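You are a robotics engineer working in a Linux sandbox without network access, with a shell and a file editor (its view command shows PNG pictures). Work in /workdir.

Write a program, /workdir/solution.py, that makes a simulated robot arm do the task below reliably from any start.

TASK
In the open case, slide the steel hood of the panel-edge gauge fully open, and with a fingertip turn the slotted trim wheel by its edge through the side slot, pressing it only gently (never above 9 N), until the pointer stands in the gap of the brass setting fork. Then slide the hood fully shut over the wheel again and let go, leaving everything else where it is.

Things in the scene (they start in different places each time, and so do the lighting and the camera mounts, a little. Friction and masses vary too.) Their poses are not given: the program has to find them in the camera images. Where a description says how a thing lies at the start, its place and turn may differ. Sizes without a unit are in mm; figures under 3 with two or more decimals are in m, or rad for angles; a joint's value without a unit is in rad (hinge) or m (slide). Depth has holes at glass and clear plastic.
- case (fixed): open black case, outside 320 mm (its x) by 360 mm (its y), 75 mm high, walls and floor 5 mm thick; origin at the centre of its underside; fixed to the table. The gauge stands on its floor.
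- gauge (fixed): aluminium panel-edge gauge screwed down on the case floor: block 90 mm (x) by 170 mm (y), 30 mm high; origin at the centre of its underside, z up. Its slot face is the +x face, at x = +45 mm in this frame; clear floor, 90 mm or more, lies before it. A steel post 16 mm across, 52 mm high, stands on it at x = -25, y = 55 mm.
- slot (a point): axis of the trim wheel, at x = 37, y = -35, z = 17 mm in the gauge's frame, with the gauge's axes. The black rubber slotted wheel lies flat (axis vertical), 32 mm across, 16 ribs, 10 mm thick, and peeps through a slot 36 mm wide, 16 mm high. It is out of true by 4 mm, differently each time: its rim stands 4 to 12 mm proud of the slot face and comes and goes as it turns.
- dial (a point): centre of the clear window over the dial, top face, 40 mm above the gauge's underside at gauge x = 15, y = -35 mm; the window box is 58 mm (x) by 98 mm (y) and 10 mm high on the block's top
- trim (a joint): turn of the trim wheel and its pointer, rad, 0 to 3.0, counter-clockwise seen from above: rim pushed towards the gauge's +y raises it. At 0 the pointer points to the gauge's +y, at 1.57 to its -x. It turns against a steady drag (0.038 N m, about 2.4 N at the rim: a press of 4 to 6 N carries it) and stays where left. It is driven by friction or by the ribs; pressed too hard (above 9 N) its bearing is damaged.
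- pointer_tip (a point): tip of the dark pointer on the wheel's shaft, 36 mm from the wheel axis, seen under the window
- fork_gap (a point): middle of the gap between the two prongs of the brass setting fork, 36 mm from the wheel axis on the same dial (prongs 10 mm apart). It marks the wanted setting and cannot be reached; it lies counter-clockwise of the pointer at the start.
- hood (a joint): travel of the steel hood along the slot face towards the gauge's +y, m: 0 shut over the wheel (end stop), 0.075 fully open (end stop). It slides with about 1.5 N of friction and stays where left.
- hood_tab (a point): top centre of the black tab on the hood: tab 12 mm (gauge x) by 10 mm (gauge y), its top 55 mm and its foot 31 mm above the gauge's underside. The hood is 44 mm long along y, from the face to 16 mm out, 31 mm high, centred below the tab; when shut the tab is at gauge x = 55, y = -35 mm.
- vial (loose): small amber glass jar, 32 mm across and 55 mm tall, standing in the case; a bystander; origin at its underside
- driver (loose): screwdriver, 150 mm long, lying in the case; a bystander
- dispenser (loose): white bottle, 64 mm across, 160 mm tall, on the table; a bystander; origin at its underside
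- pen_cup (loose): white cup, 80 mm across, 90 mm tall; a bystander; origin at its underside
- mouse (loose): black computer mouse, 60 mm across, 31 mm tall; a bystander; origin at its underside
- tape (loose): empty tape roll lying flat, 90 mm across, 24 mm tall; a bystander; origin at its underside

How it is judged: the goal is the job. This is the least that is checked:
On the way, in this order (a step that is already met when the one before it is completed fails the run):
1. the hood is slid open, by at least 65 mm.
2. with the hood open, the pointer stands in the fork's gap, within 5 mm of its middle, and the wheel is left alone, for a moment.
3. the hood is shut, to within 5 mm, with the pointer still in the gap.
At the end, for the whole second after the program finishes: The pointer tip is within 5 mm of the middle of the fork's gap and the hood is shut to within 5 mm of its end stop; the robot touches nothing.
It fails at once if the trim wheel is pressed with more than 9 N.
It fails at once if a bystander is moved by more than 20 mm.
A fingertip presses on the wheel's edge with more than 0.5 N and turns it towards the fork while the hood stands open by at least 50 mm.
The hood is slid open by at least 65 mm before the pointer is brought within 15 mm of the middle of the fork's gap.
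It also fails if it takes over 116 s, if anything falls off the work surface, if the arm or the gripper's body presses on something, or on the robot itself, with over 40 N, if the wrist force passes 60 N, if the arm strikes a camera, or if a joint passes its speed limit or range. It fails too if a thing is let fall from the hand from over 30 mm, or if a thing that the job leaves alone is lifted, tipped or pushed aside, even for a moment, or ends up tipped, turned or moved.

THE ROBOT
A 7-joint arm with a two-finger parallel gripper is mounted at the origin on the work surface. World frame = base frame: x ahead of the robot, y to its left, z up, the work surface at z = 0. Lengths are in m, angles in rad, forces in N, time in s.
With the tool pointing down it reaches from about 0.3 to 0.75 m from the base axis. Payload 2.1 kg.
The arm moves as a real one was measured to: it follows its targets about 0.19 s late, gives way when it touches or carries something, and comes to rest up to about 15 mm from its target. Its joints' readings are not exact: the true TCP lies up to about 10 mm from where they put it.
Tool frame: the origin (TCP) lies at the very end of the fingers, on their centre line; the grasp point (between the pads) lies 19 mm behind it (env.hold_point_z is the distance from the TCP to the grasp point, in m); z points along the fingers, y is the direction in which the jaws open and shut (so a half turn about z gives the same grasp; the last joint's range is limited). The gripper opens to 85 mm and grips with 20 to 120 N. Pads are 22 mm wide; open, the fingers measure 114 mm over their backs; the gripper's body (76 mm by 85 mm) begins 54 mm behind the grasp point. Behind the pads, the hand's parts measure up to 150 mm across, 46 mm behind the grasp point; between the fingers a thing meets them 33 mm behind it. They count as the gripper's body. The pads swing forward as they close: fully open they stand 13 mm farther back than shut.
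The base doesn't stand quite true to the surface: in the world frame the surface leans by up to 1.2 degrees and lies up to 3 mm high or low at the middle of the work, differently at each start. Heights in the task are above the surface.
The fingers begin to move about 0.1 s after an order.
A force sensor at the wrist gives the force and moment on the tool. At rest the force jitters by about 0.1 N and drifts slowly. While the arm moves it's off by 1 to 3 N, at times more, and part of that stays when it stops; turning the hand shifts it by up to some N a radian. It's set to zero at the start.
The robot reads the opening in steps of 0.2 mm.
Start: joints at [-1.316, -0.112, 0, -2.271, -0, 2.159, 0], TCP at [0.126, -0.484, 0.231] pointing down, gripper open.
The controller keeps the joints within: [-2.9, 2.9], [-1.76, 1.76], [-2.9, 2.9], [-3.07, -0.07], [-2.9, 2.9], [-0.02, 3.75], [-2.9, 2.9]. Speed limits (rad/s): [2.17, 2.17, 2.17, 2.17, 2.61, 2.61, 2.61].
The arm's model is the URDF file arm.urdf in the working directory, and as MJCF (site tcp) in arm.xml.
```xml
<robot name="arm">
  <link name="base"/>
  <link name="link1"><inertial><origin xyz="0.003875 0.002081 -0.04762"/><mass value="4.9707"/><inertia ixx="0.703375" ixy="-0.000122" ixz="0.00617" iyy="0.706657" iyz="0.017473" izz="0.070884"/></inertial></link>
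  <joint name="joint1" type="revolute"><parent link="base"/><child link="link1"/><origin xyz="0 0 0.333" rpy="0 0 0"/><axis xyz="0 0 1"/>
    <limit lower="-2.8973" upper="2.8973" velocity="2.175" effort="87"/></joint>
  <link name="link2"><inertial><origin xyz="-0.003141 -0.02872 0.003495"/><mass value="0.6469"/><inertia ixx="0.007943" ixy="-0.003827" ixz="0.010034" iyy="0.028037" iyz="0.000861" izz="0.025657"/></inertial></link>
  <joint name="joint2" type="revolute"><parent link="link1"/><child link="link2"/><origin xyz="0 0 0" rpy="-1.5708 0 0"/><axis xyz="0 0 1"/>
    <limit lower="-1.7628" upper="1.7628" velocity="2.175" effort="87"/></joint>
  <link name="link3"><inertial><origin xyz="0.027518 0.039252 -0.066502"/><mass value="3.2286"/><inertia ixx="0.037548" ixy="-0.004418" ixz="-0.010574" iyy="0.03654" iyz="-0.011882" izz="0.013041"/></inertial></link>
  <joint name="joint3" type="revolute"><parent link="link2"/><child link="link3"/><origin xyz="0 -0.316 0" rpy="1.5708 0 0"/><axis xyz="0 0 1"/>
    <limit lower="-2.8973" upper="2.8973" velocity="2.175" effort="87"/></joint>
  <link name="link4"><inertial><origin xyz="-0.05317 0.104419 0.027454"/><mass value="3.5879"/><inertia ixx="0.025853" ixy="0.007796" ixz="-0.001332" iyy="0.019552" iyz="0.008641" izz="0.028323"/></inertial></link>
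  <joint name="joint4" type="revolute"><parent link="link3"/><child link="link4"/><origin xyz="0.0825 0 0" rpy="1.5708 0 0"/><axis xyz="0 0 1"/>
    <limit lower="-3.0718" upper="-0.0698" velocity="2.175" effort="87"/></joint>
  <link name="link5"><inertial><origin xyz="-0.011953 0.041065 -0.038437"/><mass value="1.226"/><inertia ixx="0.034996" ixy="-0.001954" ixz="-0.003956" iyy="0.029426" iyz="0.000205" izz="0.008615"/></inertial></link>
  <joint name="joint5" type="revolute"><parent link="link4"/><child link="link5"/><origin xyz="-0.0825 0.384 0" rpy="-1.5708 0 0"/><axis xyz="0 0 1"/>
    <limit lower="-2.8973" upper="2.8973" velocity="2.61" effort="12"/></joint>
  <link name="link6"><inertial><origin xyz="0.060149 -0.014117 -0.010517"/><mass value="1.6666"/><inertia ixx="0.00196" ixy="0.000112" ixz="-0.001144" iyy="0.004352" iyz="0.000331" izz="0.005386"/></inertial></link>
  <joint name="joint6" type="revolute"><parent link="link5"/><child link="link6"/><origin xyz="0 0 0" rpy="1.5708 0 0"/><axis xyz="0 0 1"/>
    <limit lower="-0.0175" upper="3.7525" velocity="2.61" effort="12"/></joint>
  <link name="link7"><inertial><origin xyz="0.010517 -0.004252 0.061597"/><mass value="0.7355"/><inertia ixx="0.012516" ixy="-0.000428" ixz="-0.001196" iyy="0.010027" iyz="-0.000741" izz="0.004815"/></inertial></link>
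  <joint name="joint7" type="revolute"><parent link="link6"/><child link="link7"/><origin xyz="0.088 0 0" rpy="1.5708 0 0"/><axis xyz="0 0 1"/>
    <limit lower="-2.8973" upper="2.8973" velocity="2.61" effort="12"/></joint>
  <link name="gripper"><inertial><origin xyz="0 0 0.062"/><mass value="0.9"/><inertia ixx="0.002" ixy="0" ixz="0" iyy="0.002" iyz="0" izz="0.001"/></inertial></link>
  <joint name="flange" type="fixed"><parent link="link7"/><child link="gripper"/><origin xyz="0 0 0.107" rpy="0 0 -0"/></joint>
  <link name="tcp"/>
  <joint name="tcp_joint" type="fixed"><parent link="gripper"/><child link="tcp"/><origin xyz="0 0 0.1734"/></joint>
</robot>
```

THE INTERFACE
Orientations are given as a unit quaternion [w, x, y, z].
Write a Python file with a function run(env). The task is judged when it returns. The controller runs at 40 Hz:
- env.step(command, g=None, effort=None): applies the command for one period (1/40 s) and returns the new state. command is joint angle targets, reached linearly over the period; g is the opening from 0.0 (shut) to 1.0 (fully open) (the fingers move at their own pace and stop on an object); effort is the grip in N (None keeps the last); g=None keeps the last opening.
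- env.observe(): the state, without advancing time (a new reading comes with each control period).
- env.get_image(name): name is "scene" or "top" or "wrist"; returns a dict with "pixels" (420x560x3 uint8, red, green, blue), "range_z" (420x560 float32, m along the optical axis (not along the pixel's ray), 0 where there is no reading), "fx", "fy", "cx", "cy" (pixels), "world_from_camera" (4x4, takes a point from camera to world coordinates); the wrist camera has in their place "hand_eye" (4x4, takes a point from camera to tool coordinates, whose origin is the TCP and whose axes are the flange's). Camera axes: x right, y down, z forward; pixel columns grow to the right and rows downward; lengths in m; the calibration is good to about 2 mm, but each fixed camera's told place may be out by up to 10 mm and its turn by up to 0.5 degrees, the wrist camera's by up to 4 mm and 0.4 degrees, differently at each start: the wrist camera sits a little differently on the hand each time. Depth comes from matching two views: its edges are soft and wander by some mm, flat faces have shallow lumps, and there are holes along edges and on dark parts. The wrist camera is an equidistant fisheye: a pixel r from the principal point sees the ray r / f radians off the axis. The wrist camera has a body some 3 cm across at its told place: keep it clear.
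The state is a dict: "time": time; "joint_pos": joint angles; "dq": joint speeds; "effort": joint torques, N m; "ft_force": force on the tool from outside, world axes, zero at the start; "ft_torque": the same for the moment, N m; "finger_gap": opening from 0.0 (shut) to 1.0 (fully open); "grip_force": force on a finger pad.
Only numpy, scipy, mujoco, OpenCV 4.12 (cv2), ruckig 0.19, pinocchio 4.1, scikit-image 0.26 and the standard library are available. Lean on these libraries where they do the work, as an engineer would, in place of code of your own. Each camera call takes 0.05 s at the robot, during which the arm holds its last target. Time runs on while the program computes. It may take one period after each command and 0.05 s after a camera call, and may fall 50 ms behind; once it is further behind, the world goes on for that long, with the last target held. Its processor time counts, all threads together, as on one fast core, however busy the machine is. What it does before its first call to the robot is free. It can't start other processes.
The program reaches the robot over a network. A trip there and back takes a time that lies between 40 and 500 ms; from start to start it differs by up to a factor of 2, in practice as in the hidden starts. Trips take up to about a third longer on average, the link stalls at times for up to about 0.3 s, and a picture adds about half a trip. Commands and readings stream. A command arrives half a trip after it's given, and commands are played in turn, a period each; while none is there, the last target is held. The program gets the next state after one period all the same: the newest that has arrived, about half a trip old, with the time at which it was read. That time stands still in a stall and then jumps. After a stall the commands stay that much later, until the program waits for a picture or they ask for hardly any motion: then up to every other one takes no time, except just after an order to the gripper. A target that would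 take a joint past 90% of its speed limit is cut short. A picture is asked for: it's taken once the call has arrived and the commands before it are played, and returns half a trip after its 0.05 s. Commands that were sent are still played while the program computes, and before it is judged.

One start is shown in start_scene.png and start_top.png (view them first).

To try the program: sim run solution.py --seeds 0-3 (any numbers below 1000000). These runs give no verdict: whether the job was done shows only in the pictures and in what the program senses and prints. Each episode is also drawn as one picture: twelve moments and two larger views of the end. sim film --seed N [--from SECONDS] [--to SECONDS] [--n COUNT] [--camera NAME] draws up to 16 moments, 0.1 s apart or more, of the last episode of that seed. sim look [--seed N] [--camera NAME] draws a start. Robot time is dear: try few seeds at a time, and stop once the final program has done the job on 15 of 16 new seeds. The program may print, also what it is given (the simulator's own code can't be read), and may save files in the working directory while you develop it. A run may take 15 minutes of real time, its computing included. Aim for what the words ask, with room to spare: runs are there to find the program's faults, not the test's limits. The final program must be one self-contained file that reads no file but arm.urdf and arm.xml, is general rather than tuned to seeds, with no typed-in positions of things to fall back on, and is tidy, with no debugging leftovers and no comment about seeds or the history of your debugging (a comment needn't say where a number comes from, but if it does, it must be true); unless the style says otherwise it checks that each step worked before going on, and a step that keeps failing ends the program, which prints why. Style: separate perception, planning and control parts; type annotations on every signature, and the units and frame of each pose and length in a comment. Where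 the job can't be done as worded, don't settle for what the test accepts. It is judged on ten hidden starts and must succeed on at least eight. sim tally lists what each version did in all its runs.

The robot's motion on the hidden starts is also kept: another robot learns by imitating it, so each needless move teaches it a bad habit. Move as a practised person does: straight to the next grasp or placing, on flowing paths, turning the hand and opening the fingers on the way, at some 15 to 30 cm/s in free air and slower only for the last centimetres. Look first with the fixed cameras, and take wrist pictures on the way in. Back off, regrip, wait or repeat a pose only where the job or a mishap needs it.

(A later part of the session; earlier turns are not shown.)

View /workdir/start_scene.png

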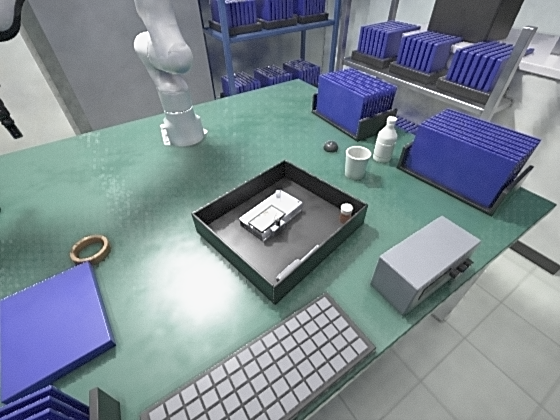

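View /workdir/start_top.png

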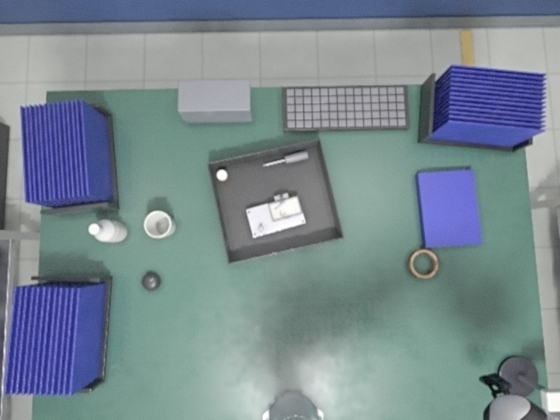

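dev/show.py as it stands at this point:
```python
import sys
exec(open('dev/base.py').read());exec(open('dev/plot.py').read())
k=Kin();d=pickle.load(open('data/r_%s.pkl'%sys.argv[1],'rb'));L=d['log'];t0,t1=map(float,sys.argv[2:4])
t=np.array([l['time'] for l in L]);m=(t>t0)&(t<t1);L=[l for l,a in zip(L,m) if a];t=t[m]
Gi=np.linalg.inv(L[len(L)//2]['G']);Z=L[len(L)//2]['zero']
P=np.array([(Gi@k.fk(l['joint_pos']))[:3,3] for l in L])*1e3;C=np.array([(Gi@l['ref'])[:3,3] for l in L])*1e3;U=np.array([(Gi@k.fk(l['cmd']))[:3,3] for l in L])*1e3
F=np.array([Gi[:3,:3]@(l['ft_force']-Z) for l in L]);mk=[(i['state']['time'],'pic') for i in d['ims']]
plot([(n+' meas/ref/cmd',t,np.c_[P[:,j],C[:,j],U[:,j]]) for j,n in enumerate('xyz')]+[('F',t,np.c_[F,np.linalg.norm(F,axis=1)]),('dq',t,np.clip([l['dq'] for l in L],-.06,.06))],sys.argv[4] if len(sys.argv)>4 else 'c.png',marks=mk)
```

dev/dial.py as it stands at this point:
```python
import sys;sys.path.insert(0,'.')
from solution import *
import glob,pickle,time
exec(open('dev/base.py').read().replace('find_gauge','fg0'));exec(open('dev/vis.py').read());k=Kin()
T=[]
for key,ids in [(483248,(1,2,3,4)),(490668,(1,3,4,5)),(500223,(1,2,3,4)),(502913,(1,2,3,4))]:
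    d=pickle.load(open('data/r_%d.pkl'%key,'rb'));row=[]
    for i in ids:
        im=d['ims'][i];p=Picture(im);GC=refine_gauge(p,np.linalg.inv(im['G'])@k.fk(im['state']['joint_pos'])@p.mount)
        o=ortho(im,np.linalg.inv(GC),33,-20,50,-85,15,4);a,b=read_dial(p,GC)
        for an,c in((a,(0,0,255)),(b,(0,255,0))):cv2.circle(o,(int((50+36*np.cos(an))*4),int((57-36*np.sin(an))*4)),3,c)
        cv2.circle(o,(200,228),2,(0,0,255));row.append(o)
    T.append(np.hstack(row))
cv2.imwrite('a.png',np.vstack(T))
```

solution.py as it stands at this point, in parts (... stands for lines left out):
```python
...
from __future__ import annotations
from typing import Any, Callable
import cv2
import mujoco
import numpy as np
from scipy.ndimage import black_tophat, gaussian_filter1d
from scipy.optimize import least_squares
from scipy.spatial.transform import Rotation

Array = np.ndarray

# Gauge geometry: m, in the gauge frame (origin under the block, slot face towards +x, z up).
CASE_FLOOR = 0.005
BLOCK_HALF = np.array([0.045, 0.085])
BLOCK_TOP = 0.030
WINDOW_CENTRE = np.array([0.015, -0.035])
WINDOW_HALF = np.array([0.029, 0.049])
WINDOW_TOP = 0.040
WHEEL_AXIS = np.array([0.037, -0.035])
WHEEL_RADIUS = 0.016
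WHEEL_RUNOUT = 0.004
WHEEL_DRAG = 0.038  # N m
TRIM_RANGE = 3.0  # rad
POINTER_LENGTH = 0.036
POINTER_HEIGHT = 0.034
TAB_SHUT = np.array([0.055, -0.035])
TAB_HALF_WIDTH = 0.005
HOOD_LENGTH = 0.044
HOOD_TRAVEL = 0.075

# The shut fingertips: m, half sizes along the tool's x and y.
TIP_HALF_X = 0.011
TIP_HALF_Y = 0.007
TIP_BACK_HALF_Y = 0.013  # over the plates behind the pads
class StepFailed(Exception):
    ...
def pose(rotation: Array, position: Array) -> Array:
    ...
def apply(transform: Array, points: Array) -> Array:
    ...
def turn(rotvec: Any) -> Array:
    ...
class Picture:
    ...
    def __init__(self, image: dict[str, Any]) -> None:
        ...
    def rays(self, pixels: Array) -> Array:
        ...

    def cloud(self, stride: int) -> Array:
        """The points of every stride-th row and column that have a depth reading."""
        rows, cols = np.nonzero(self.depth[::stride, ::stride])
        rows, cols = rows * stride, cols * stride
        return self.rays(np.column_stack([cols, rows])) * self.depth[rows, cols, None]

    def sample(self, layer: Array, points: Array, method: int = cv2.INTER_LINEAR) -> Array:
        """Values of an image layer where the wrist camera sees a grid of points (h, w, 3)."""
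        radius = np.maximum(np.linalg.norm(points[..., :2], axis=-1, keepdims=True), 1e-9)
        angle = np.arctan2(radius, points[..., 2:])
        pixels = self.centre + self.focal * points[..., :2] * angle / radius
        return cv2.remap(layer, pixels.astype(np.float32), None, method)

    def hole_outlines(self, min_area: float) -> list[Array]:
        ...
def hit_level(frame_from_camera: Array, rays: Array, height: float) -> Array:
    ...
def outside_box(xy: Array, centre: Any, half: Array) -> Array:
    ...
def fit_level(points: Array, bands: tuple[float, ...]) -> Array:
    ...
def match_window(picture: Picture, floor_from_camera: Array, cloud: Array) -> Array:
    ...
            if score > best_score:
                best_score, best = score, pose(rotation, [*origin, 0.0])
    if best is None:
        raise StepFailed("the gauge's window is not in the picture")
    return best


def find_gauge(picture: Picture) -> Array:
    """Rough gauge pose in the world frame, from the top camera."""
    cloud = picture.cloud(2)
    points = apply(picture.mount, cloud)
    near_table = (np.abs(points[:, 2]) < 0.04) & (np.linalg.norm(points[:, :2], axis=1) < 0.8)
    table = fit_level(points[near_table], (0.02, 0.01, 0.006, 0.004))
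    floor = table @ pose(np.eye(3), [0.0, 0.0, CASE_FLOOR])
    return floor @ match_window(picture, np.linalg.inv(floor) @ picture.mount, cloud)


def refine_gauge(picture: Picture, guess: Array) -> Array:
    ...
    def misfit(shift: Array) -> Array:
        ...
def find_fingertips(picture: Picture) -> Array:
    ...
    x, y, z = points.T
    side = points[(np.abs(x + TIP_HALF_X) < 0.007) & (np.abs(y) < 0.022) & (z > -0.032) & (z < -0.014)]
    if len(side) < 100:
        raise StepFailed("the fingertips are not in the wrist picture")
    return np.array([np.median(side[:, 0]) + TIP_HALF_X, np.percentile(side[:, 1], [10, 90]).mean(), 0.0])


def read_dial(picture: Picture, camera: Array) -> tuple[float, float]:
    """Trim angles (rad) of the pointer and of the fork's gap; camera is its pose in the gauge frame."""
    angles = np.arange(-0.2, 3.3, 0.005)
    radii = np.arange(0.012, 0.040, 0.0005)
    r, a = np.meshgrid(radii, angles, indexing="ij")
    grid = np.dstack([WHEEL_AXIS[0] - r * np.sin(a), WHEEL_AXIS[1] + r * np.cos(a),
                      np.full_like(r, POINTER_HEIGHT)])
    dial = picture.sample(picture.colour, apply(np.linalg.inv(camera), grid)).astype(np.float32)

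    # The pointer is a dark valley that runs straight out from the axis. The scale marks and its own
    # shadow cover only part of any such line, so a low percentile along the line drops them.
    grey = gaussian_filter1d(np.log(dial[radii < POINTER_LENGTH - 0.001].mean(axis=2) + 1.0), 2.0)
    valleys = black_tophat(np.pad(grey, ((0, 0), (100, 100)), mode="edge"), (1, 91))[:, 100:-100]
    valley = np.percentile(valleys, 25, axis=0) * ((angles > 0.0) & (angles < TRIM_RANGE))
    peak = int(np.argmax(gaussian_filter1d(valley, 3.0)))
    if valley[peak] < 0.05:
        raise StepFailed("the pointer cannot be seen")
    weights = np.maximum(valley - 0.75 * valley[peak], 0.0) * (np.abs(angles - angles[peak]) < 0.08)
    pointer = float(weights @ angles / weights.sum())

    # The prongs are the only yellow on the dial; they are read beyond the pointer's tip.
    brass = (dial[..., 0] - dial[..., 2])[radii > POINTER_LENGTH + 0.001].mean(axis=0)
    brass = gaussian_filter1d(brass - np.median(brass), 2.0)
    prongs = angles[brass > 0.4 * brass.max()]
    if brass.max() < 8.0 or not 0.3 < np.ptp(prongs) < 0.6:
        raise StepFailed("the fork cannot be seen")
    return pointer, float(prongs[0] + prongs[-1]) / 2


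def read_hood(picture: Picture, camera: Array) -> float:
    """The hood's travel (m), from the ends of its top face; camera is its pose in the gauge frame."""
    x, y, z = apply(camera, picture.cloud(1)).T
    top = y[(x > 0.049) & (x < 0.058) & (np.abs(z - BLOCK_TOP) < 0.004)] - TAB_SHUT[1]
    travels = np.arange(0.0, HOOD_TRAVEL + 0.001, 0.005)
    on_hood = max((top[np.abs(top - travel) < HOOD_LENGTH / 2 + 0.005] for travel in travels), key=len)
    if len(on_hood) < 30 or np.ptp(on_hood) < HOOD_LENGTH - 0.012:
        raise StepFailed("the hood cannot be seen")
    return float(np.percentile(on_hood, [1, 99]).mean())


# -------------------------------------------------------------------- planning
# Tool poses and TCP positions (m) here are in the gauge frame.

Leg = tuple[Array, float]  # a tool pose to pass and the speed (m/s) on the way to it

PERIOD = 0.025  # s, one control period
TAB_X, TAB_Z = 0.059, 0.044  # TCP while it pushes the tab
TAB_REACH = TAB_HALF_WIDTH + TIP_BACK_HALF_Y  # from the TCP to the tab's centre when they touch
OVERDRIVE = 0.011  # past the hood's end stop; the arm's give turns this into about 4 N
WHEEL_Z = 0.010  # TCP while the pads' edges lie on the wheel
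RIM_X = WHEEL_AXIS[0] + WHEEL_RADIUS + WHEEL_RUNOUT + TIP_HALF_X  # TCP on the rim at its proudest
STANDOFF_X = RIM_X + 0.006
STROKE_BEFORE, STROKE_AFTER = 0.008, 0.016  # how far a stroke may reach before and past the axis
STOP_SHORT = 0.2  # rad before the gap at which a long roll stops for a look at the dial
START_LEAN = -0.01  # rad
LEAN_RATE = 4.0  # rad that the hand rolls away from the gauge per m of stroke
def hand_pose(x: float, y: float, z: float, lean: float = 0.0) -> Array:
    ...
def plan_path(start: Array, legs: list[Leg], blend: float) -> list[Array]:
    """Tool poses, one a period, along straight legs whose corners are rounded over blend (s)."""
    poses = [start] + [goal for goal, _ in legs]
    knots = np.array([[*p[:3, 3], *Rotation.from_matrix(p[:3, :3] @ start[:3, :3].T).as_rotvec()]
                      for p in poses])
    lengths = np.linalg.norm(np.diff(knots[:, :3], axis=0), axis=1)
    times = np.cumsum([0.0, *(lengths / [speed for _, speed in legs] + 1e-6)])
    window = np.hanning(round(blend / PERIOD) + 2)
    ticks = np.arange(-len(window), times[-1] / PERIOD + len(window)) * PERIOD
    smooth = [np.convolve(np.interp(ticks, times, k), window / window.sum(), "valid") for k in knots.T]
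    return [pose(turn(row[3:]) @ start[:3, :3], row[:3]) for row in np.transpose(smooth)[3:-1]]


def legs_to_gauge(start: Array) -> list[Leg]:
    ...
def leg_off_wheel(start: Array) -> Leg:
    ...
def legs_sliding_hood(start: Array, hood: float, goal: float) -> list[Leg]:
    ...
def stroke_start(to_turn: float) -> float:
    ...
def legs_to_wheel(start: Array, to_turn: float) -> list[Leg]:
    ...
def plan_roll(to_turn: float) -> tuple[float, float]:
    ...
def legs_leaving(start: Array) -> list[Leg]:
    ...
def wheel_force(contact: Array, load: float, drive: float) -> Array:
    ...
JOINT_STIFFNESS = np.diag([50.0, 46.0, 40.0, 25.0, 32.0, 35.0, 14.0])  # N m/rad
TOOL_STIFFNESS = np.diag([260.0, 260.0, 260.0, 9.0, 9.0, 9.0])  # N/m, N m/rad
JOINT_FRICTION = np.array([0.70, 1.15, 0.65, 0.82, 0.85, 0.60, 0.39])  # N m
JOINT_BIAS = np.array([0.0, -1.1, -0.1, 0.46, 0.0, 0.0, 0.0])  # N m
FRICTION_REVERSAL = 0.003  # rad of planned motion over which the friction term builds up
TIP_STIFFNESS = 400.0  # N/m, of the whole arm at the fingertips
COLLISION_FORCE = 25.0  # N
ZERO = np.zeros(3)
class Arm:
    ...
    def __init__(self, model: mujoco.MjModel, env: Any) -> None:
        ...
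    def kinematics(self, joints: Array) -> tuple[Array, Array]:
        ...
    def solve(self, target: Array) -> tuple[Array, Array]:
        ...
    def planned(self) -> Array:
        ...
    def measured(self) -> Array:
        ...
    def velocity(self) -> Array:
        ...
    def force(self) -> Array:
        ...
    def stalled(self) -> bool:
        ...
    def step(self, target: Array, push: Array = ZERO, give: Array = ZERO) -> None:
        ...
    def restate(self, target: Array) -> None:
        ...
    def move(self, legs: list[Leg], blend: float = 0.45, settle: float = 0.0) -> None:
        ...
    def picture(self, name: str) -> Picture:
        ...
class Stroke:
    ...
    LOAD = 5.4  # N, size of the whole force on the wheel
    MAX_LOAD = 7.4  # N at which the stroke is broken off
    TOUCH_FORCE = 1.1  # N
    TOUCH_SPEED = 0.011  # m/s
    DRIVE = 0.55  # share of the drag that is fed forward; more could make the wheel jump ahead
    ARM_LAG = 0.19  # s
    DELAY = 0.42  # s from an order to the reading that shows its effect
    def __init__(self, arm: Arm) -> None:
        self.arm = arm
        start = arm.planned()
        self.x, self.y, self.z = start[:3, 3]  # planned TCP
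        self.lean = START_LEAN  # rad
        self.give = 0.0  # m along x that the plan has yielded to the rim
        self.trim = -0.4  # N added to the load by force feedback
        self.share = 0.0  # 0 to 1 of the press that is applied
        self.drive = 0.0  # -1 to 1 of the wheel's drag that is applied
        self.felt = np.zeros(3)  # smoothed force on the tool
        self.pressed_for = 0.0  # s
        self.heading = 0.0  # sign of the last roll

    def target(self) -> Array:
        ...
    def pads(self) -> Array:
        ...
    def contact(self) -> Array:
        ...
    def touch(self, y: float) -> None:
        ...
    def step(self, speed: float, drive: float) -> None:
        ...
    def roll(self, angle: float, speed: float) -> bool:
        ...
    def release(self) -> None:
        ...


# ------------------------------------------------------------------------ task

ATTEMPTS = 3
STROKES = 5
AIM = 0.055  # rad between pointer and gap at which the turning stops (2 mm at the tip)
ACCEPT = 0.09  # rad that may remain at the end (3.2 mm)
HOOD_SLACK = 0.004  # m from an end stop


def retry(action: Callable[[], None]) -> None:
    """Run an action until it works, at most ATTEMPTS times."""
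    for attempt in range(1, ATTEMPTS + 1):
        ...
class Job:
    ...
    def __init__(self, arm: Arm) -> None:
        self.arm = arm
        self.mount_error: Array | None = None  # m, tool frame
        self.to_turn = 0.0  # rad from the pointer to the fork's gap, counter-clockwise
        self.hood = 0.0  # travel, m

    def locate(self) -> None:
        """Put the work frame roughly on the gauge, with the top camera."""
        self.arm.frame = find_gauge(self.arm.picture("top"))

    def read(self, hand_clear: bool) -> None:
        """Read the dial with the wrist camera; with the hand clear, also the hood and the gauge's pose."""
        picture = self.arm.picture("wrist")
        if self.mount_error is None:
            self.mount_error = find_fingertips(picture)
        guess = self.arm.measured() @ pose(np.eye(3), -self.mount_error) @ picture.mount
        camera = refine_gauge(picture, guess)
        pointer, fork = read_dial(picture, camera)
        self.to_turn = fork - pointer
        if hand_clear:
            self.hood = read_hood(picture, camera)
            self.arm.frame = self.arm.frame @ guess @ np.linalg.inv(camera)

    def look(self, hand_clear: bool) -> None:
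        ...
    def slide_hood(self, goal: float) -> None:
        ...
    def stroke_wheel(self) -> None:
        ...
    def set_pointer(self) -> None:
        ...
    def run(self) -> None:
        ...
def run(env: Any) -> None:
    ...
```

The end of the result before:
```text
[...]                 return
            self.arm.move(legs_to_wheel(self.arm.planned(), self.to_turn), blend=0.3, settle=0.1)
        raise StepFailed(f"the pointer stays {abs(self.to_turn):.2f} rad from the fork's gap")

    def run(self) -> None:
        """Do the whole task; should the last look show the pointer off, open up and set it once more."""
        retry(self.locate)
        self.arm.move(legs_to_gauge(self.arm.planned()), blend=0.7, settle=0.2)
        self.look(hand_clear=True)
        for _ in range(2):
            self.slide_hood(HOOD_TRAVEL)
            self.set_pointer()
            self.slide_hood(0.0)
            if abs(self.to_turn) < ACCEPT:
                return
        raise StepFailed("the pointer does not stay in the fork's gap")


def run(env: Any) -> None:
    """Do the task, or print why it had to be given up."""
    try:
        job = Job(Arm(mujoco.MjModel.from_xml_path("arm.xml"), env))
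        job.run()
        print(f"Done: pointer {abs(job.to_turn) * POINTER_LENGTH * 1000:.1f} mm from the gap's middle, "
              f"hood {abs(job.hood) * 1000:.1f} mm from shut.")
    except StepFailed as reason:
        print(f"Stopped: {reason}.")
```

```bash
cd /workdir; python - <<'E'
exec(open('dev/ed.py').read())
rep("def sample(self, layer: Array, points: Array, method: int = cv2.INTER_LINEAR) -> Array:\n        \"\"\"Values of an image layer where","def sample(self, points: Array) -> Array:\n        \"\"\"The colours where")
rep("cv2.remap(layer, pixels.astype(np.float32), None, method)","cv2.remap(self.colour, pixels.astype(np.float32), None, cv2.INTER_LINEAR)")
rep("picture.sample(picture.colour, ","picture.sample(")
rep('''    lengths = np.linalg.norm(np.diff(knots[:, :3], axis=0), axis=1)
''','''    steps = np.diff(knots, axis=0)  # a turn counts as the sweep of a point 0.2 m up the hand
    lengths = np.maximum(np.linalg.norm(steps[:, :3], axis=1), 0.2 * np.linalg.norm(steps[:, 3:], axis=1))
''')
rep("# Tool poses and TCP positions (m) here are in the gauge frame.","# Tool poses, TCP positions and lengths (m) here are in the gauge frame.")
rep("# Gauge geometry: m, in","# Sizes of the case and gauge: m, in")
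rep("CASE_FLOOR = 0.005\n","CASE_FLOOR = 0.005  # thickness\n")
rep("self.pressed_for = 0.0  # s\n","self.pressed_for = 0.0  # s; the load is raised only once the readings show the press\n")
rep("self.trim = -0.4  # N added to the load by force feedback","self.trim = -0.4  # N added to the load by force feedback, starting on the gentle side")
save()
E
sed -n 296,366p solution.py; sim run solution.py --seeds 100-107
```

```text
    return pose(start[:3, :3], np.array([max(STANDOFF_X, start[0, 3] + 0.006), *start[1:3, 3]])), 0.05


def legs_sliding_hood(start: Array, hood: float, goal: float) -> list[Leg]:
    """Get behind the tab and push the hood from its travel (m) against the end stop at goal (m)."""
    sign = 1.0 if goal > 0.0 else -1.0
    touch, stop = TAB_SHUT[1] + np.array([hood, goal]) - sign * TAB_REACH
    behind = touch - sign * 0.009
    if start[2, 3] < TAB_Z:  # from the wheel: up and round the front of the tab
        legs = [leg_off_wheel(start), (hand_pose(0.079, start[1, 3] + 0.012, TAB_Z), 0.16),
                (hand_pose(0.080, behind, TAB_Z), 0.18)]
    else:
        legs = [(hand_pose(TAB_X, behind, max(TAB_Z + 0.025, start[2, 3] - 0.025)), 0.15)]
    return legs + [(hand_pose(TAB_X, behind, TAB_Z), 0.12),
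                   (hand_pose(TAB_X, touch + sign * 0.002, TAB_Z), 0.06),
                   (hand_pose(TAB_X, stop - sign * 0.004, TAB_Z), 0.12),
                   (hand_pose(TAB_X, stop + sign * OVERDRIVE, TAB_Z), 0.04)]


def stroke_start(to_turn: float) -> float:
    """The TCP's y (m) at which a stroke of to_turn (rad) first touches the wheel."""
    return WHEEL_AXIS[1] - np.sign(to_turn) * min(abs(to_turn) * WHEEL_RADIUS / 2, STROKE_BEFORE)


def legs_to_wheel(start: Array, to_turn: float) -> list[Leg]:
    """To the stand-off before the wheel, a little behind the start of a stroke of to_turn (rad)."""
    y = stroke_start(to_turn) - np.sign(to_turn) * 0.003
    if start[2, 3] > BLOCK_TOP:  # from the tab: clear of the open hood before going down
        first = hand_pose(0.071, WHEEL_AXIS[1] + 0.022, TAB_Z - 0.003), 0.16
    else:
        first = leg_off_wheel(start)
    return [first, (hand_pose(STANDOFF_X, y, WHEEL_Z, START_LEAN), 0.11)]


def plan_roll(to_turn: float) -> tuple[float, float]:
    """The next roll's angle (rad) and speed (m/s): briskly to just short of the gap, then slowly."""
    if abs(to_turn) > 2.5 * STOP_SHORT:
        return to_turn - np.sign(to_turn) * STOP_SHORT, 0.007
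    return to_turn, float(np.clip(0.02 * abs(to_turn), 0.0025, 0.0045))


def legs_leaving(start: Array) -> list[Leg]:
    """Off the tab and up out of the case."""
    y = start[1, 3] + OVERDRIVE + 0.006
    return [(hand_pose(TAB_X, y, TAB_Z + 0.002), 0.08), (hand_pose(TAB_X, y, 0.110), 0.18)]


def wheel_force(contact: Array, load: float, drive: float) -> Array:
    """Force (N, gauge frame) on the wheel at a contact (x, y in m from its axis).

    drive, -1 to 1, is the share of the drag to overcome, counter-clockwise. The press towards the
    axis is sized so that the whole force at full drive comes to load (N).
    """
    radius = np.linalg.norm(contact)
    x, y = contact / radius
    along = WHEEL_DRAG / radius
    press = np.sqrt(max(load**2 - along**2, 1.0))
    return press * np.array([-x, -y, 0.0]) + drive * along * np.array([-y, x, 0.0])


# --------------------------------------------------------------------- control

# The arm acts as a spring with dry friction in its joints. Values fitted to its logged torques.
JOINT_STIFFNESS = np.diag([50.0, 46.0, 40.0, 25.0, 32.0, 35.0, 14.0])  # N m/rad
TOOL_STIFFNESS = np.diag([260.0, 260.0, 260.0, 9.0, 9.0, 9.0])  # N/m, N m/rad
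JOINT_FRICTION = np.array([0.70, 1.15, 0.65, 0.82, 0.85, 0.60, 0.39])  # N m
JOINT_BIAS = np.array([0.0, -1.1, -0.1, 0.46, 0.0, 0.0, 0.0])  # N m
FRICTION_REVERSAL = 0.003  # rad of planned motion over which the friction term builds up
TIP_STIFFNESS = 400.0  # N/m, of the whole arm at the fingertips
COLLISION_FORCE = 25.0  # N
ZERO = np.zeros(3)
seed 100: ran (18.92 s, 0.05 s of it while the program computed)
  peaks (forces smoothed over 0.04 s; joint_speed as a share of its limit): {'wrist_N': 5.86, 'joint_speed': 0.29}
  printed:
    Done: pointer 0.9 mm from the gap's middle, hood 0.1 mm from shut.
seed 101: ran (19.93 s, 0.07 s of it while the program computed)
  peaks (forces smoothed over 0.04 s; joint_speed as a share of its limit): {'wrist_N': 5.76, 'joint_speed': 0.29}
  printed:
    Done: pointer 2.0 mm from the gap's middle, hood 0.2 mm from shut.
seed 102: ran (19.07 s, 0.06 s of it while the program computed)
  peaks (forces smoothed over 0.04 s; joint_speed as a share of its limit): {'wrist_N': 6.63, 'joint_speed': 0.31}
  printed:
    Done: pointer 2.9 mm from the gap's middle, hood 0.3 mm from shut.
seed 103: ran (5.9 s, 0.05 s of it while the program computed)
  peaks (forces smoothed over 0.04 s; joint_speed as a share of its limit): {'wrist_N': 1.89, 'joint_speed': 0.3}
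  printed:
    Stopped: the pointer cannot be seen.
seed 104: ran (22.08 s, 0.05 s of it while the program computed)
  peaks (forces smoothed over 0.04 s; joint_speed as a share of its limit): {'wrist_N': 5.81, 'joint_speed': 0.32}
  printed:
    Done: pointer 1.9 mm from the gap's middle, hood 0.3 mm from shut.
seed 105: ran (20.9 s, 0.06 s of it while the program computed)
  peaks (forces smoothed over 0.04 s; joint_speed as a share of its limit): {'wrist_N': 6.45, 'joint_speed': 0.31}
  printed:
    Done: pointer 0.3 mm from the gap's middle, hood 0.1 mm from shut.
seed 106: ran (20.02 s, 0.05 s of it while the program computed)
  peaks (forces smoothed over 0.04 s; joint_speed as a share of its limit): {'wrist_N': 6.07, 'joint_speed': 0.34}
  printed:
    Done: pointer 1.1 mm from the gap's middle, hood 0.3 mm from shut.
seed 107: ran (18.83 s)
  peaks (forces smoothed over 0.04 s; joint_speed as a share of its limit): {'wrist_N': 6.39, 'joint_speed': 0.29}
  printed:
    Done: pointer 0.3 mm from the gap's middle, hood 0.8 mm from shut.
seed 100 drawn, picture: /workdir/pics/film_39_100.png
seed 101 drawn, picture: /workdir/pics/film_39_101.png
seed 102 drawn, picture: /workdir/pics/film_39_102.png
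seed 103 drawn, picture: /workdir/pics/film_39_103.png
seed 104 drawn, picture: /workdir/pics/film_39_104.png
seed 105 drawn, picture: /workdir/pics/film_39_105.png
seed 106 drawn, picture: /workdir/pics/film_39_106.png
seed 107 drawn, picture: /workdir/pics/film_39_107.png
8 run
```

```bash
cd /workdir; ls data/r_* > /tmp/before; sim run dev/logged.py --seeds 102,103; N=$(ls data/r_* | grep -vFf /tmp/before); echo $N; cat > dev/raw.py <<'E'
import sys,pickle
exec(open('solution.py').read())
exec(open('dev/base.py').read().replace('find_gauge','fg0'));exec(open('dev/vis.py').read());k=Kin();T=[]
for f in sys.argv[1:]:
    d=pickle.load(open(f,'rb'))
    for im in d['ims'][1:]:
        p=Picture(im);GC=refine_gauge(p,np.linalg.inv(im['G'])@k.fk(im['state']['joint_pos'])@p.mount)
        o=ortho(im,np.linalg.inv(GC),34,-16,48,-80,10,6)
        try:
            a,b=read_dial(p,GC)
            for an,c in((a,(0,0,255)),(b,(0,255,0))):cv2.circle(o,(int((45+36*np.cos(an))*6),int((53-36*np.sin(an))*6)),2,c,-1)
        except StepFailed as e:print(e)
        T.append(o)
while len(T)%3:T.append(T[0]*0)
cv2.imwrite('a.png',np.vstack([np.hstack(T[i:i+3]) for i in range(0,len(T),3)]))
E
python dev/raw.py $N
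```

View /workdir/a.png

```text
seed 102: ran (19.07 s, 0.06 s of it while the program computed)
  peaks (forces smoothed over 0.04 s; joint_speed as a share of its limit): {'wrist_N': 6.63, 'joint_speed': 0.31}
  printed:
    t=3.8 turn 0.877 hood 1.6 at [ 65.4 -58.7  95.9] shift [ -6.9 -10.    2.1] [-1.6  1.8  0. ] 
    t=7.7 turn 0.886 hood 74.9 at [ 70.8 -51.2   9.8] shift [ 0.8  2.6 -1.3]  
      touch t=9.0 [16.9 -9.3] share 1.00
      roll 0.686 True pads [16.7  0.7] trim 0.7
    t=11.2 turn 0.206 F [ 3.7 -0.5  1.3]  
      roll 0.206 True pads [15.6  5.2] trim 1.4
    t=13.3 turn -0.054 F [ 4.2 -0.7  1.2]  
      peak wheel 5.9
    t=17.7 turn -0.080 hood 0.3 at [ 63.7  -8.4 115.5] shift [-0.3 -2.   1.5]  
    Done: pointer 2.9 mm from the gap's middle, hood 0.3 mm from shut.
    key 492436 gauge [0.46 0.01] yaw 0.28
seed 103: ran (5.9 s)
  peaks (forces smoothed over 0.04 s; joint_speed as a share of its limit): {'wrist_N': 1.89, 'joint_speed': 0.3}
  printed:
    Stopped: the pointer cannot be seen.
    key 490464 gauge [ 0.52 -0.04] yaw -0.07
seed 102 drawn, picture: /workdir/pics/film_41_102.png
seed 103 drawn, picture: /workdir/pics/film_41_103.png
2 run
data/r_490464.pkl data/r_492436.pkl
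the pointer cannot be seen
the pointer cannot be seen
the pointer cannot be seen
```

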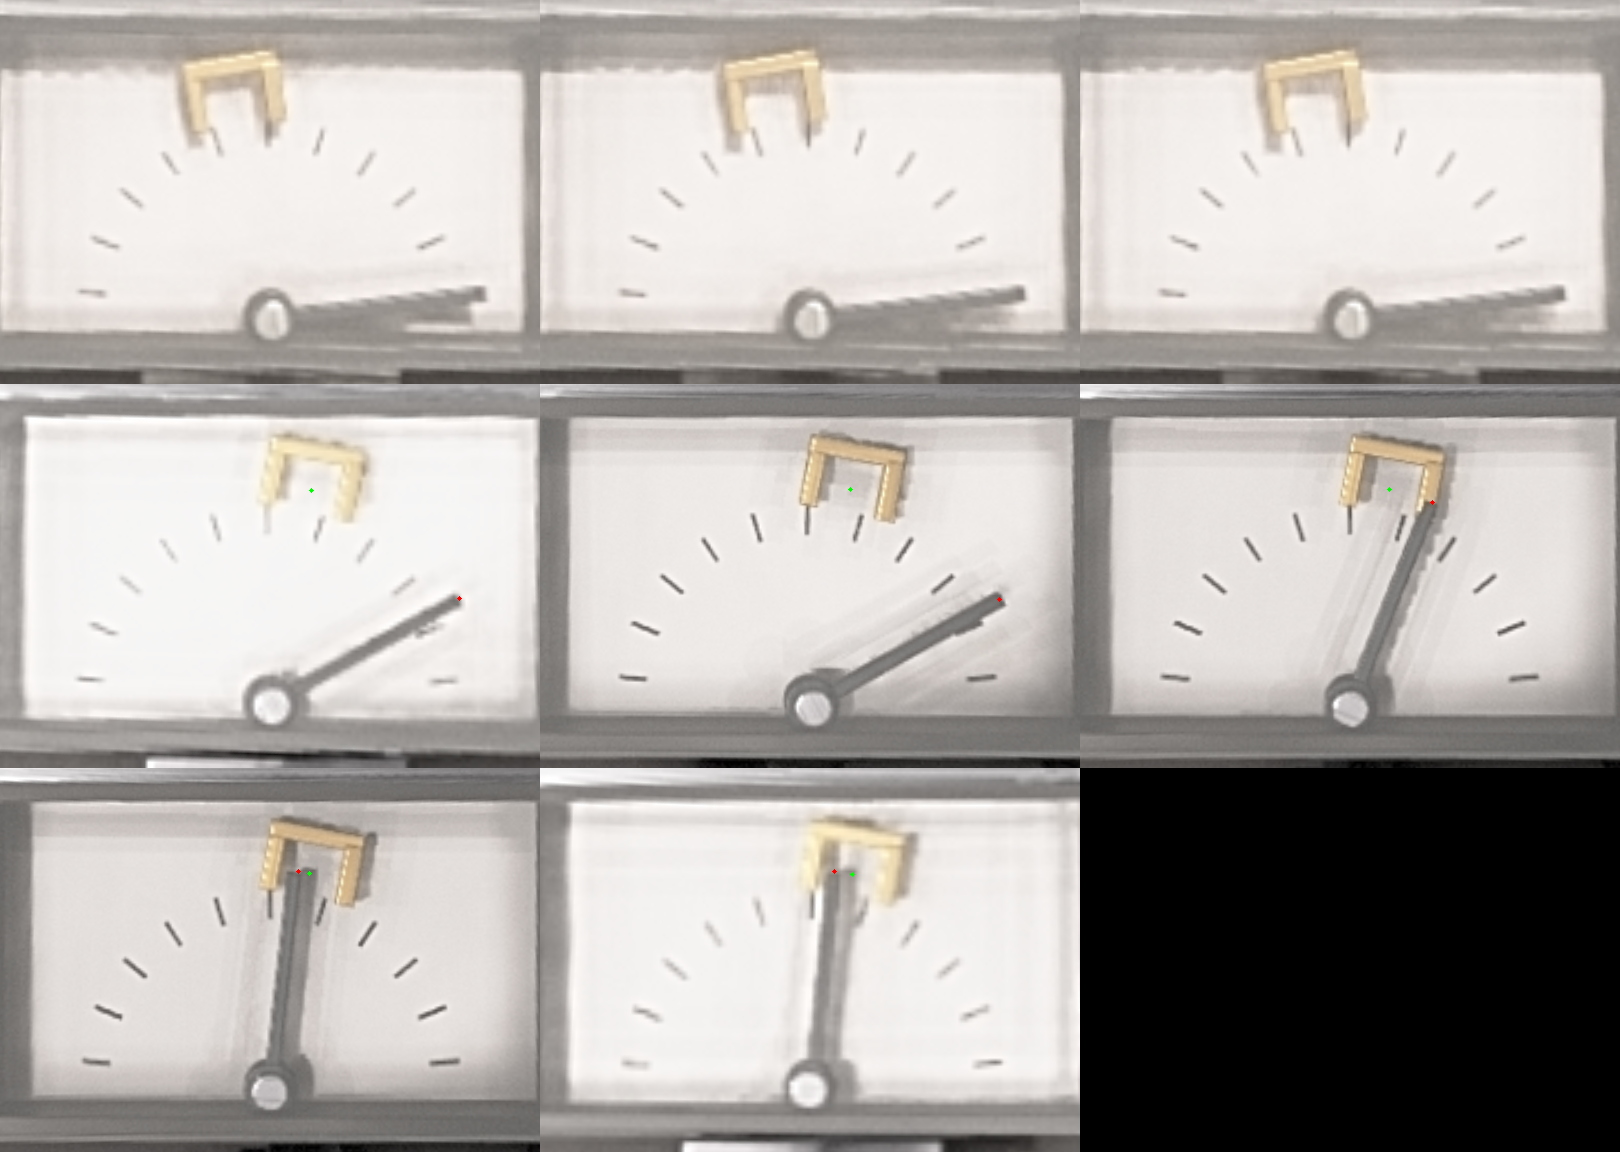

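```bash
cd /workdir; cp solution.py dev/prev.py; python - <<'E'
exec(open('dev/ed.py').read())
between("def read_dial(","def read_hood(",'''def dial_colours(picture: Picture, camera: Array, radii: Array, angles: Array, aside: float = 0.0) -> Array:
    """Colours (radius, angle, RGB) on the dial, a distance aside (m) of radii (m) at trim angles (rad).

    camera is the camera's pose in the gauge frame.
    """
    r, a = np.meshgrid(radii, angles, indexing="ij")
    x = WHEEL_AXIS[0] - r * np.sin(a) - aside * np.cos(a)
    y = WHEEL_AXIS[1] + r * np.cos(a) - aside * np.sin(a)
    grid = np.dstack([x, y, np.full_like(r, POINTER_HEIGHT)])
    return picture.sample(apply(np.linalg.inv(camera), grid)).astype(np.float32)


def read_pointer(picture: Picture, camera: Array) -> float:
    """The pointer's trim angle (rad); camera is the camera's pose in the gauge frame."""
    # The pointer is a dark valley running straight out from the axis. The scale marks and its own
    # shadow cover only part of such a line, so a low percentile along it drops them. The outer end
    # counts extra, as near zero the inner part merges with the shade of the dial's frame.
    angles, radii = np.arange(-0.2, 3.3, 0.005), np.arange(0.012, 0.035, 0.0005)
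    grey = gaussian_filter1d(np.log1p(dial_colours(picture, camera, radii, angles).mean(axis=2)), 2.0)
    valleys = black_tophat(np.pad(grey, ((0, 0), (100, 100)), mode="edge"), (1, 91))[:, 100:-100]
    depth = np.percentile(valleys, 25, axis=0) + 0.5 * np.percentile(valleys[radii > 0.026], 25, axis=0)
    depth = gaussian_filter1d(depth, 3.0) * ((angles > 0.0) & (angles < TRIM_RANGE))
    if depth.max() < 0.04:
        raise StepFailed("the pointer cannot be seen")

    # Its two straight edges give the exact angle, also where a shadow lies against one of them.
    angles, radii = angles[np.argmax(depth)] + np.arange(-0.1, 0.1, 0.004), np.arange(0.007, 0.035, 0.0005)
    contrast = np.zeros(len(angles))
    for side in (-1.0, 1.0):
        inside, outside = (dial_colours(picture, camera, radii, angles, side * (POINTER_HALF_WIDTH + d))
                           for d in (-0.0005, 0.0005))
        contrast += (outside - inside).mean(axis=(0, 2))
    return float(angles[np.argmax(gaussian_filter1d(contrast, 2.0))])


def read_fork(picture: Picture, camera: Array) -> float:
    """The trim angle (rad) of the fork's gap; camera is the camera's pose in the gauge frame."""
    # The prongs are the only yellow on the dial; they are read just beyond the pointer's tip.
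    angles = np.arange(-0.2, 3.3, 0.005)
    dial = dial_colours(picture, camera, POINTER_LENGTH + np.arange(0.0015, 0.004, 0.0005), angles)
    brass = (dial[..., 0] - dial[..., 2]).mean(axis=0)
    brass = gaussian_filter1d(brass - np.median(brass), 2.0)
    prongs = angles[brass > 0.4 * brass.max()]
    if brass.max() < 8.0 or not 0.3 < np.ptp(prongs) < 0.6:
        raise StepFailed("the fork cannot be seen")
    return float(prongs[0] + prongs[-1]) / 2


''')
rep("POINTER_HEIGHT =","POINTER_HALF_WIDTH = 0.0012\nPOINTER_HEIGHT =")
rep('''        pointer, fork = read_dial(picture, camera)
        self.to_turn = fork - pointer
''','''        self.to_turn = read_fork(picture, camera) - read_pointer(picture, camera)
''')
rep("ACCEPT = 0.09  # rad that may remain at the end (3.2 mm)","ACCEPT = 0.1  # rad that may remain at the end (3.6 mm)")
save()
E
cat > dev/cmp.py <<'E'
import sys,pickle,types
def load(src):
    m=types.ModuleType('x');exec(src,m.__dict__);return m
P=load(open('dev/prev.py').read())
N=load(open('solution.py').read().replace("    if depth.max() <","    global D;D=(depth.max(),(depth*(abs(angles-angles[depth.argmax()])>.3)).max())\n    if depth.max() <").replace("    prongs = angles[","    global B;B=brass.max()\n    prongs = angles["))
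exec(open('dev/base.py').read());exec(open('dev/vis.py').read());k=Kin();T=[];lo=[]
for f in sys.argv[1:]:
    d=pickle.load(open(f,'rb'));out=[]
    for n,im in enumerate(d['ims'][1:]):
        p=N.Picture(im);GC=N.refine_gauge(p,np.linalg.inv(im['G'])@k.fk(im['state']['joint_pos'])@p.mount)
        try:a0=P.read_dial(p,GC)[0]
        except Exception:a0=np.nan
        a=N.read_pointer(p,GC);b=N.read_fork(p,GC);lo.append((*N.D,N.B));out.append((b-a0,b-a))
        if not abs(a-a0)<.02:
            o=ortho(im,np.linalg.inv(GC),34,-10,46,-60,6,6)
            for an,c in((a0,(255,0,0)),(a,(0,0,255))):
                if an==an:cv2.circle(o,(int((25+36*np.cos(an))*6),int((47-36*np.sin(an))*6)),2,c,-1)
            T.append(o)
    print(f,'old %.3f %.3f new %.3f %.3f'%(out[-2][0],out[-1][0],out[-2][1],out[-1][1]))
lo=np.array(lo);print(len(lo),'min depth',np.sort(lo[:,0])[:6],'max false',np.sort(lo[:,1])[-5:],'ratio',np.sort(lo[:,1]/lo[:,0])[-5:],'brass',np.sort(lo[:,2])[:4])
T=T[:16]
while len(T)%4:T.append(T[0]*0)
cv2.imwrite('a.png',np.vstack([np.hstack(T[i:i+4]) for i in range(0,len(T),4)]))
E
python dev/cmp.py data/r_* data/old/r_*
```

View /workdir/a.png

```text
data/r_464575.pkl old 0.007 0.002 new 0.006 0.000
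data/r_477369.pkl old 0.006 -0.009 new -0.008 -0.011
data/r_483248.pkl old -0.019 -0.014 new -0.018 -0.011
data/r_490464.pkl old nan nan new 1.617 1.617
data/r_490668.pkl old -0.037 -0.036 new -0.039 -0.032
data/r_492436.pkl old -0.051 -0.080 new -0.067 -0.084
data/r_492520.pkl old 0.003 0.002 new 0.005 0.004
data/r_496273.pkl old -0.008 -0.016 new -0.008 -0.015
data/r_500223.pkl old -0.029 -0.024 new -0.016 -0.018
data/r_502913.pkl old -0.013 -0.013 new -0.006 -0.006
data/r_511480.pkl old -0.023 -0.021 new -0.021 -0.020
data/r_522453.pkl old -0.024 -0.035 new -0.030 -0.035
data/r_534788.pkl old 0.039 0.041 new 0.041 0.042
data/r_535951.pkl old 0.027 0.021 new 0.030 0.022
data/old/r_483248.pkl old -1.274 -1.260 new -1.295 -1.277
data/old/r_490668.pkl old -1.372 -1.363 new -1.392 -1.374
data/old/r_500223.pkl old -0.028 -0.029 new -0.025 -0.024
data/old/r_502913.pkl old -0.014 -0.010 new -0.010 -0.006
125 min depth [0.12393561 0.12771256 0.16958025 0.19008473 0.20213199 0.20706543] max false [0.10505508 0.10746668 0.10837951 0.14310521 0.19593081] ratio [0.20295712 0.22883935 0.24265903 0.2954947  0.32698953] brass [18.817696 19.732082 20.527552 21.956812]
```

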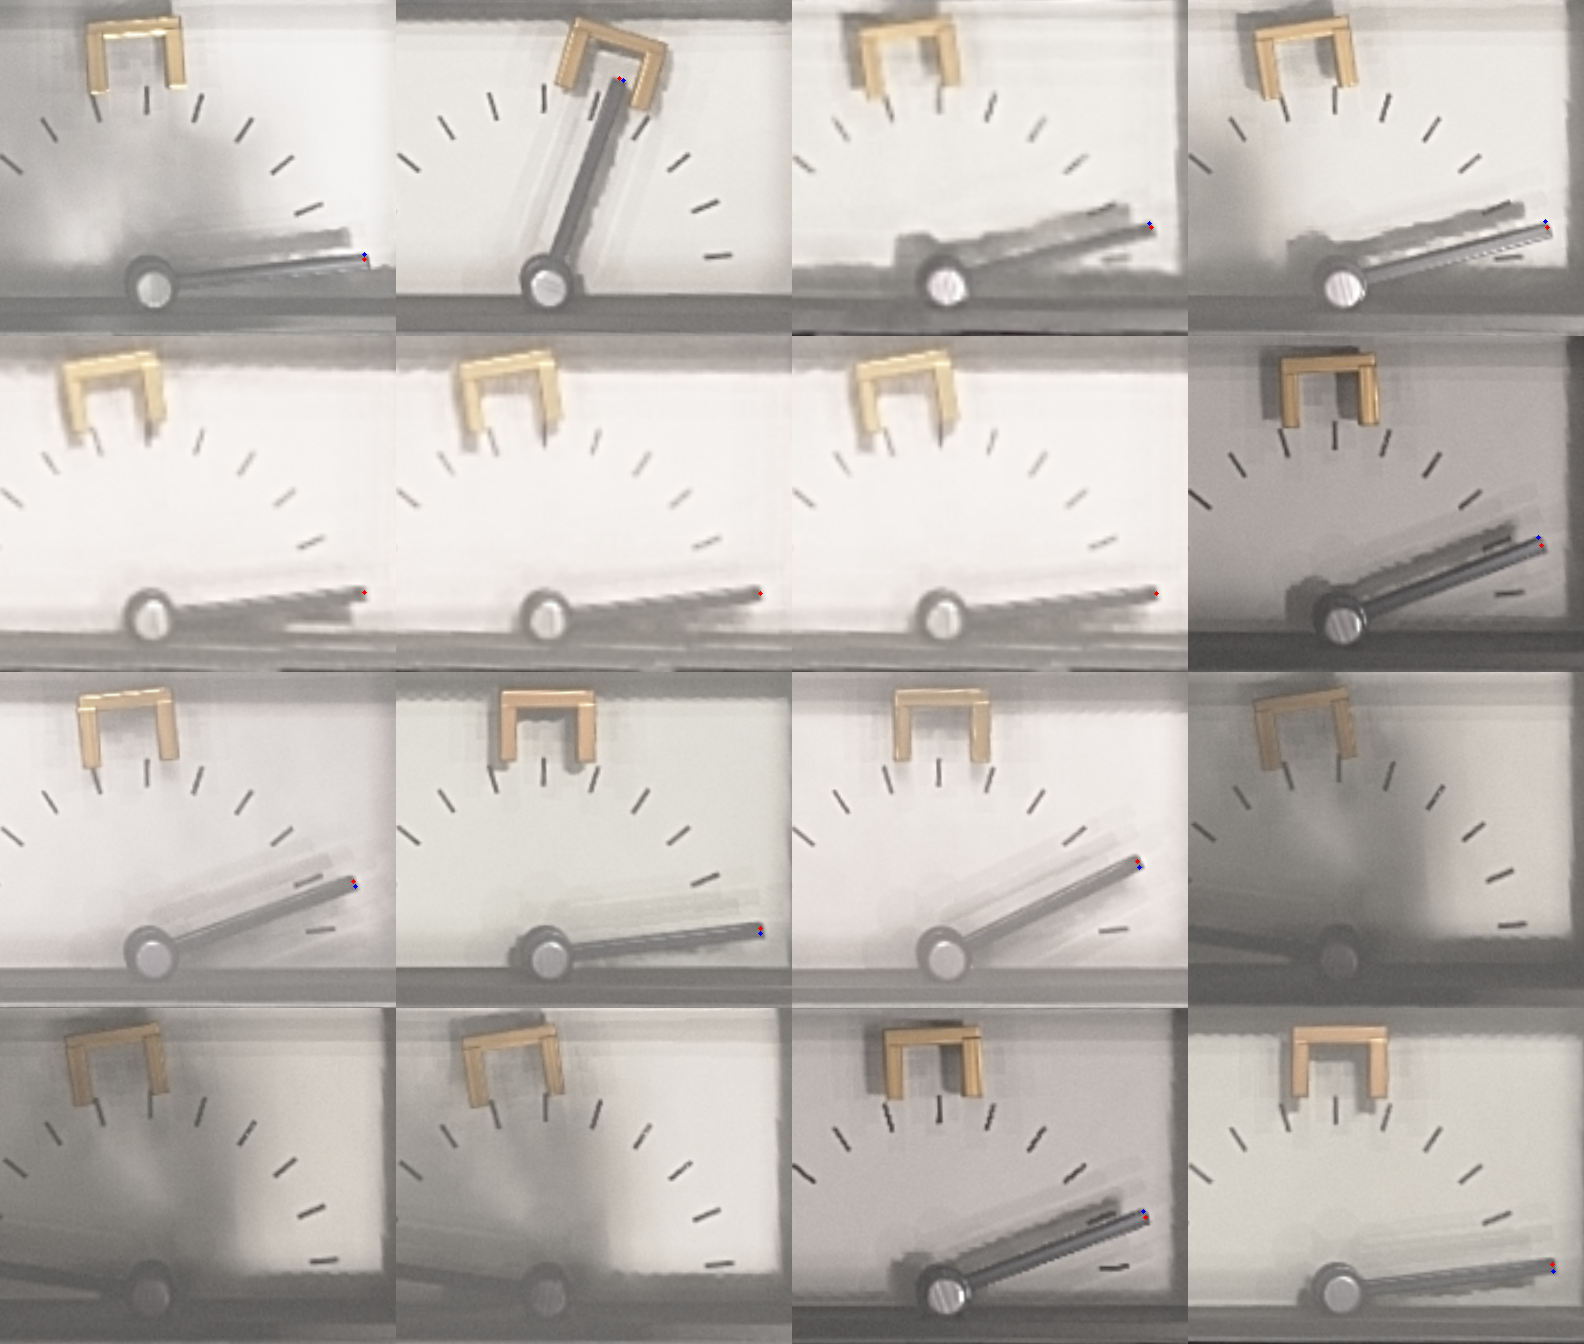

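```bash
cd /workdir; python - <<'E'
exec(open('dev/ed.py').read())
rep('''        self.to_turn = read_fork(picture, camera) - read_pointer(picture, camera)
''','''        try:
            self.fork = read_fork(picture, camera)
        except StepFailed:
            if self.fork is None:  # the fork does not move, so an earlier reading would do
                raise
        self.to_turn = self.fork - read_pointer(picture, camera)
''')
rep('''        self.to_turn = 0.0  # rad from''','''        self.fork: float | None = None  # trim angle of the fork's gap, rad
        self.to_turn = 0.0  # rad from''')
rep("    return to_turn, float(np.clip","    return 0.9 * to_turn, float(np.clip")
rep("briskly to just short of the gap, then slowly.","briskly at first, then slowly, erring short.")
save()
E
sim run solution.py --seeds 200-207 | grep -v drawn
```

```text
seed 200: ran (19.94 s, 0.06 s of it while the program computed)
  peaks (forces smoothed over 0.04 s; joint_speed as a share of its limit): {'wrist_N': 5.55, 'joint_speed': 0.29}
  printed:
    Done: pointer 1.3 mm from the gap's middle, hood 0.2 mm from shut.
seed 201: ran (21.35 s, 0.07 s of it while the program computed)
  peaks (forces smoothed over 0.04 s; joint_speed as a share of its limit): {'wrist_N': 5.6, 'joint_speed': 0.28}
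  printed:
    Done: pointer 0.4 mm from the gap's middle, hood 0.9 mm from shut.
seed 202: ran (20.07 s, 0.07 s of it while the program computed)
  peaks (forces smoothed over 0.04 s; joint_speed as a share of its limit): {'wrist_N': 5.91, 'joint_speed': 0.31}
  printed:
    Done: pointer 1.4 mm from the gap's middle, hood 0.3 mm from shut.
seed 203: ran (23.62 s, 0.07 s of it while the program computed)
  peaks (forces smoothed over 0.04 s; joint_speed as a share of its limit): {'wrist_N': 6.09, 'joint_speed': 0.28}
  printed:
    Done: pointer 1.9 mm from the gap's middle, hood 0.6 mm from shut.
seed 204: ran (20.17 s, 0.06 s of it while the program computed)
  peaks (forces smoothed over 0.04 s; joint_speed as a share of its limit): {'wrist_N': 6.49, 'joint_speed': 0.36}
  printed:
    Done: pointer 0.0 mm from the gap's middle, hood 0.6 mm from shut.
seed 205: ran (21.82 s, 0.05 s of it while the program computed)
  peaks (forces smoothed over 0.04 s; joint_speed as a share of its limit): {'wrist_N': 5.49, 'joint_speed': 0.29}
  printed:
    Done: pointer 1.0 mm from the gap's middle, hood 0.4 mm from shut.
seed 206: ran (19.97 s, 0.07 s of it while the program computed)
  peaks (forces smoothed over 0.04 s; joint_speed as a share of its limit): {'wrist_N': 5.69, 'joint_speed': 0.29}
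  printed:
    Done: pointer 1.0 mm from the gap's middle, hood 0.3 mm from shut.
seed 207: ran (18.95 s, 0.07 s of it while the program computed)
  peaks (forces smoothed over 0.04 s; joint_speed as a share of its limit): {'wrist_N': 6.21, 'joint_speed': 0.33}
  printed:
    Done: pointer 0.2 mm from the gap's middle, hood 0.1 mm from shut.
8 run
```

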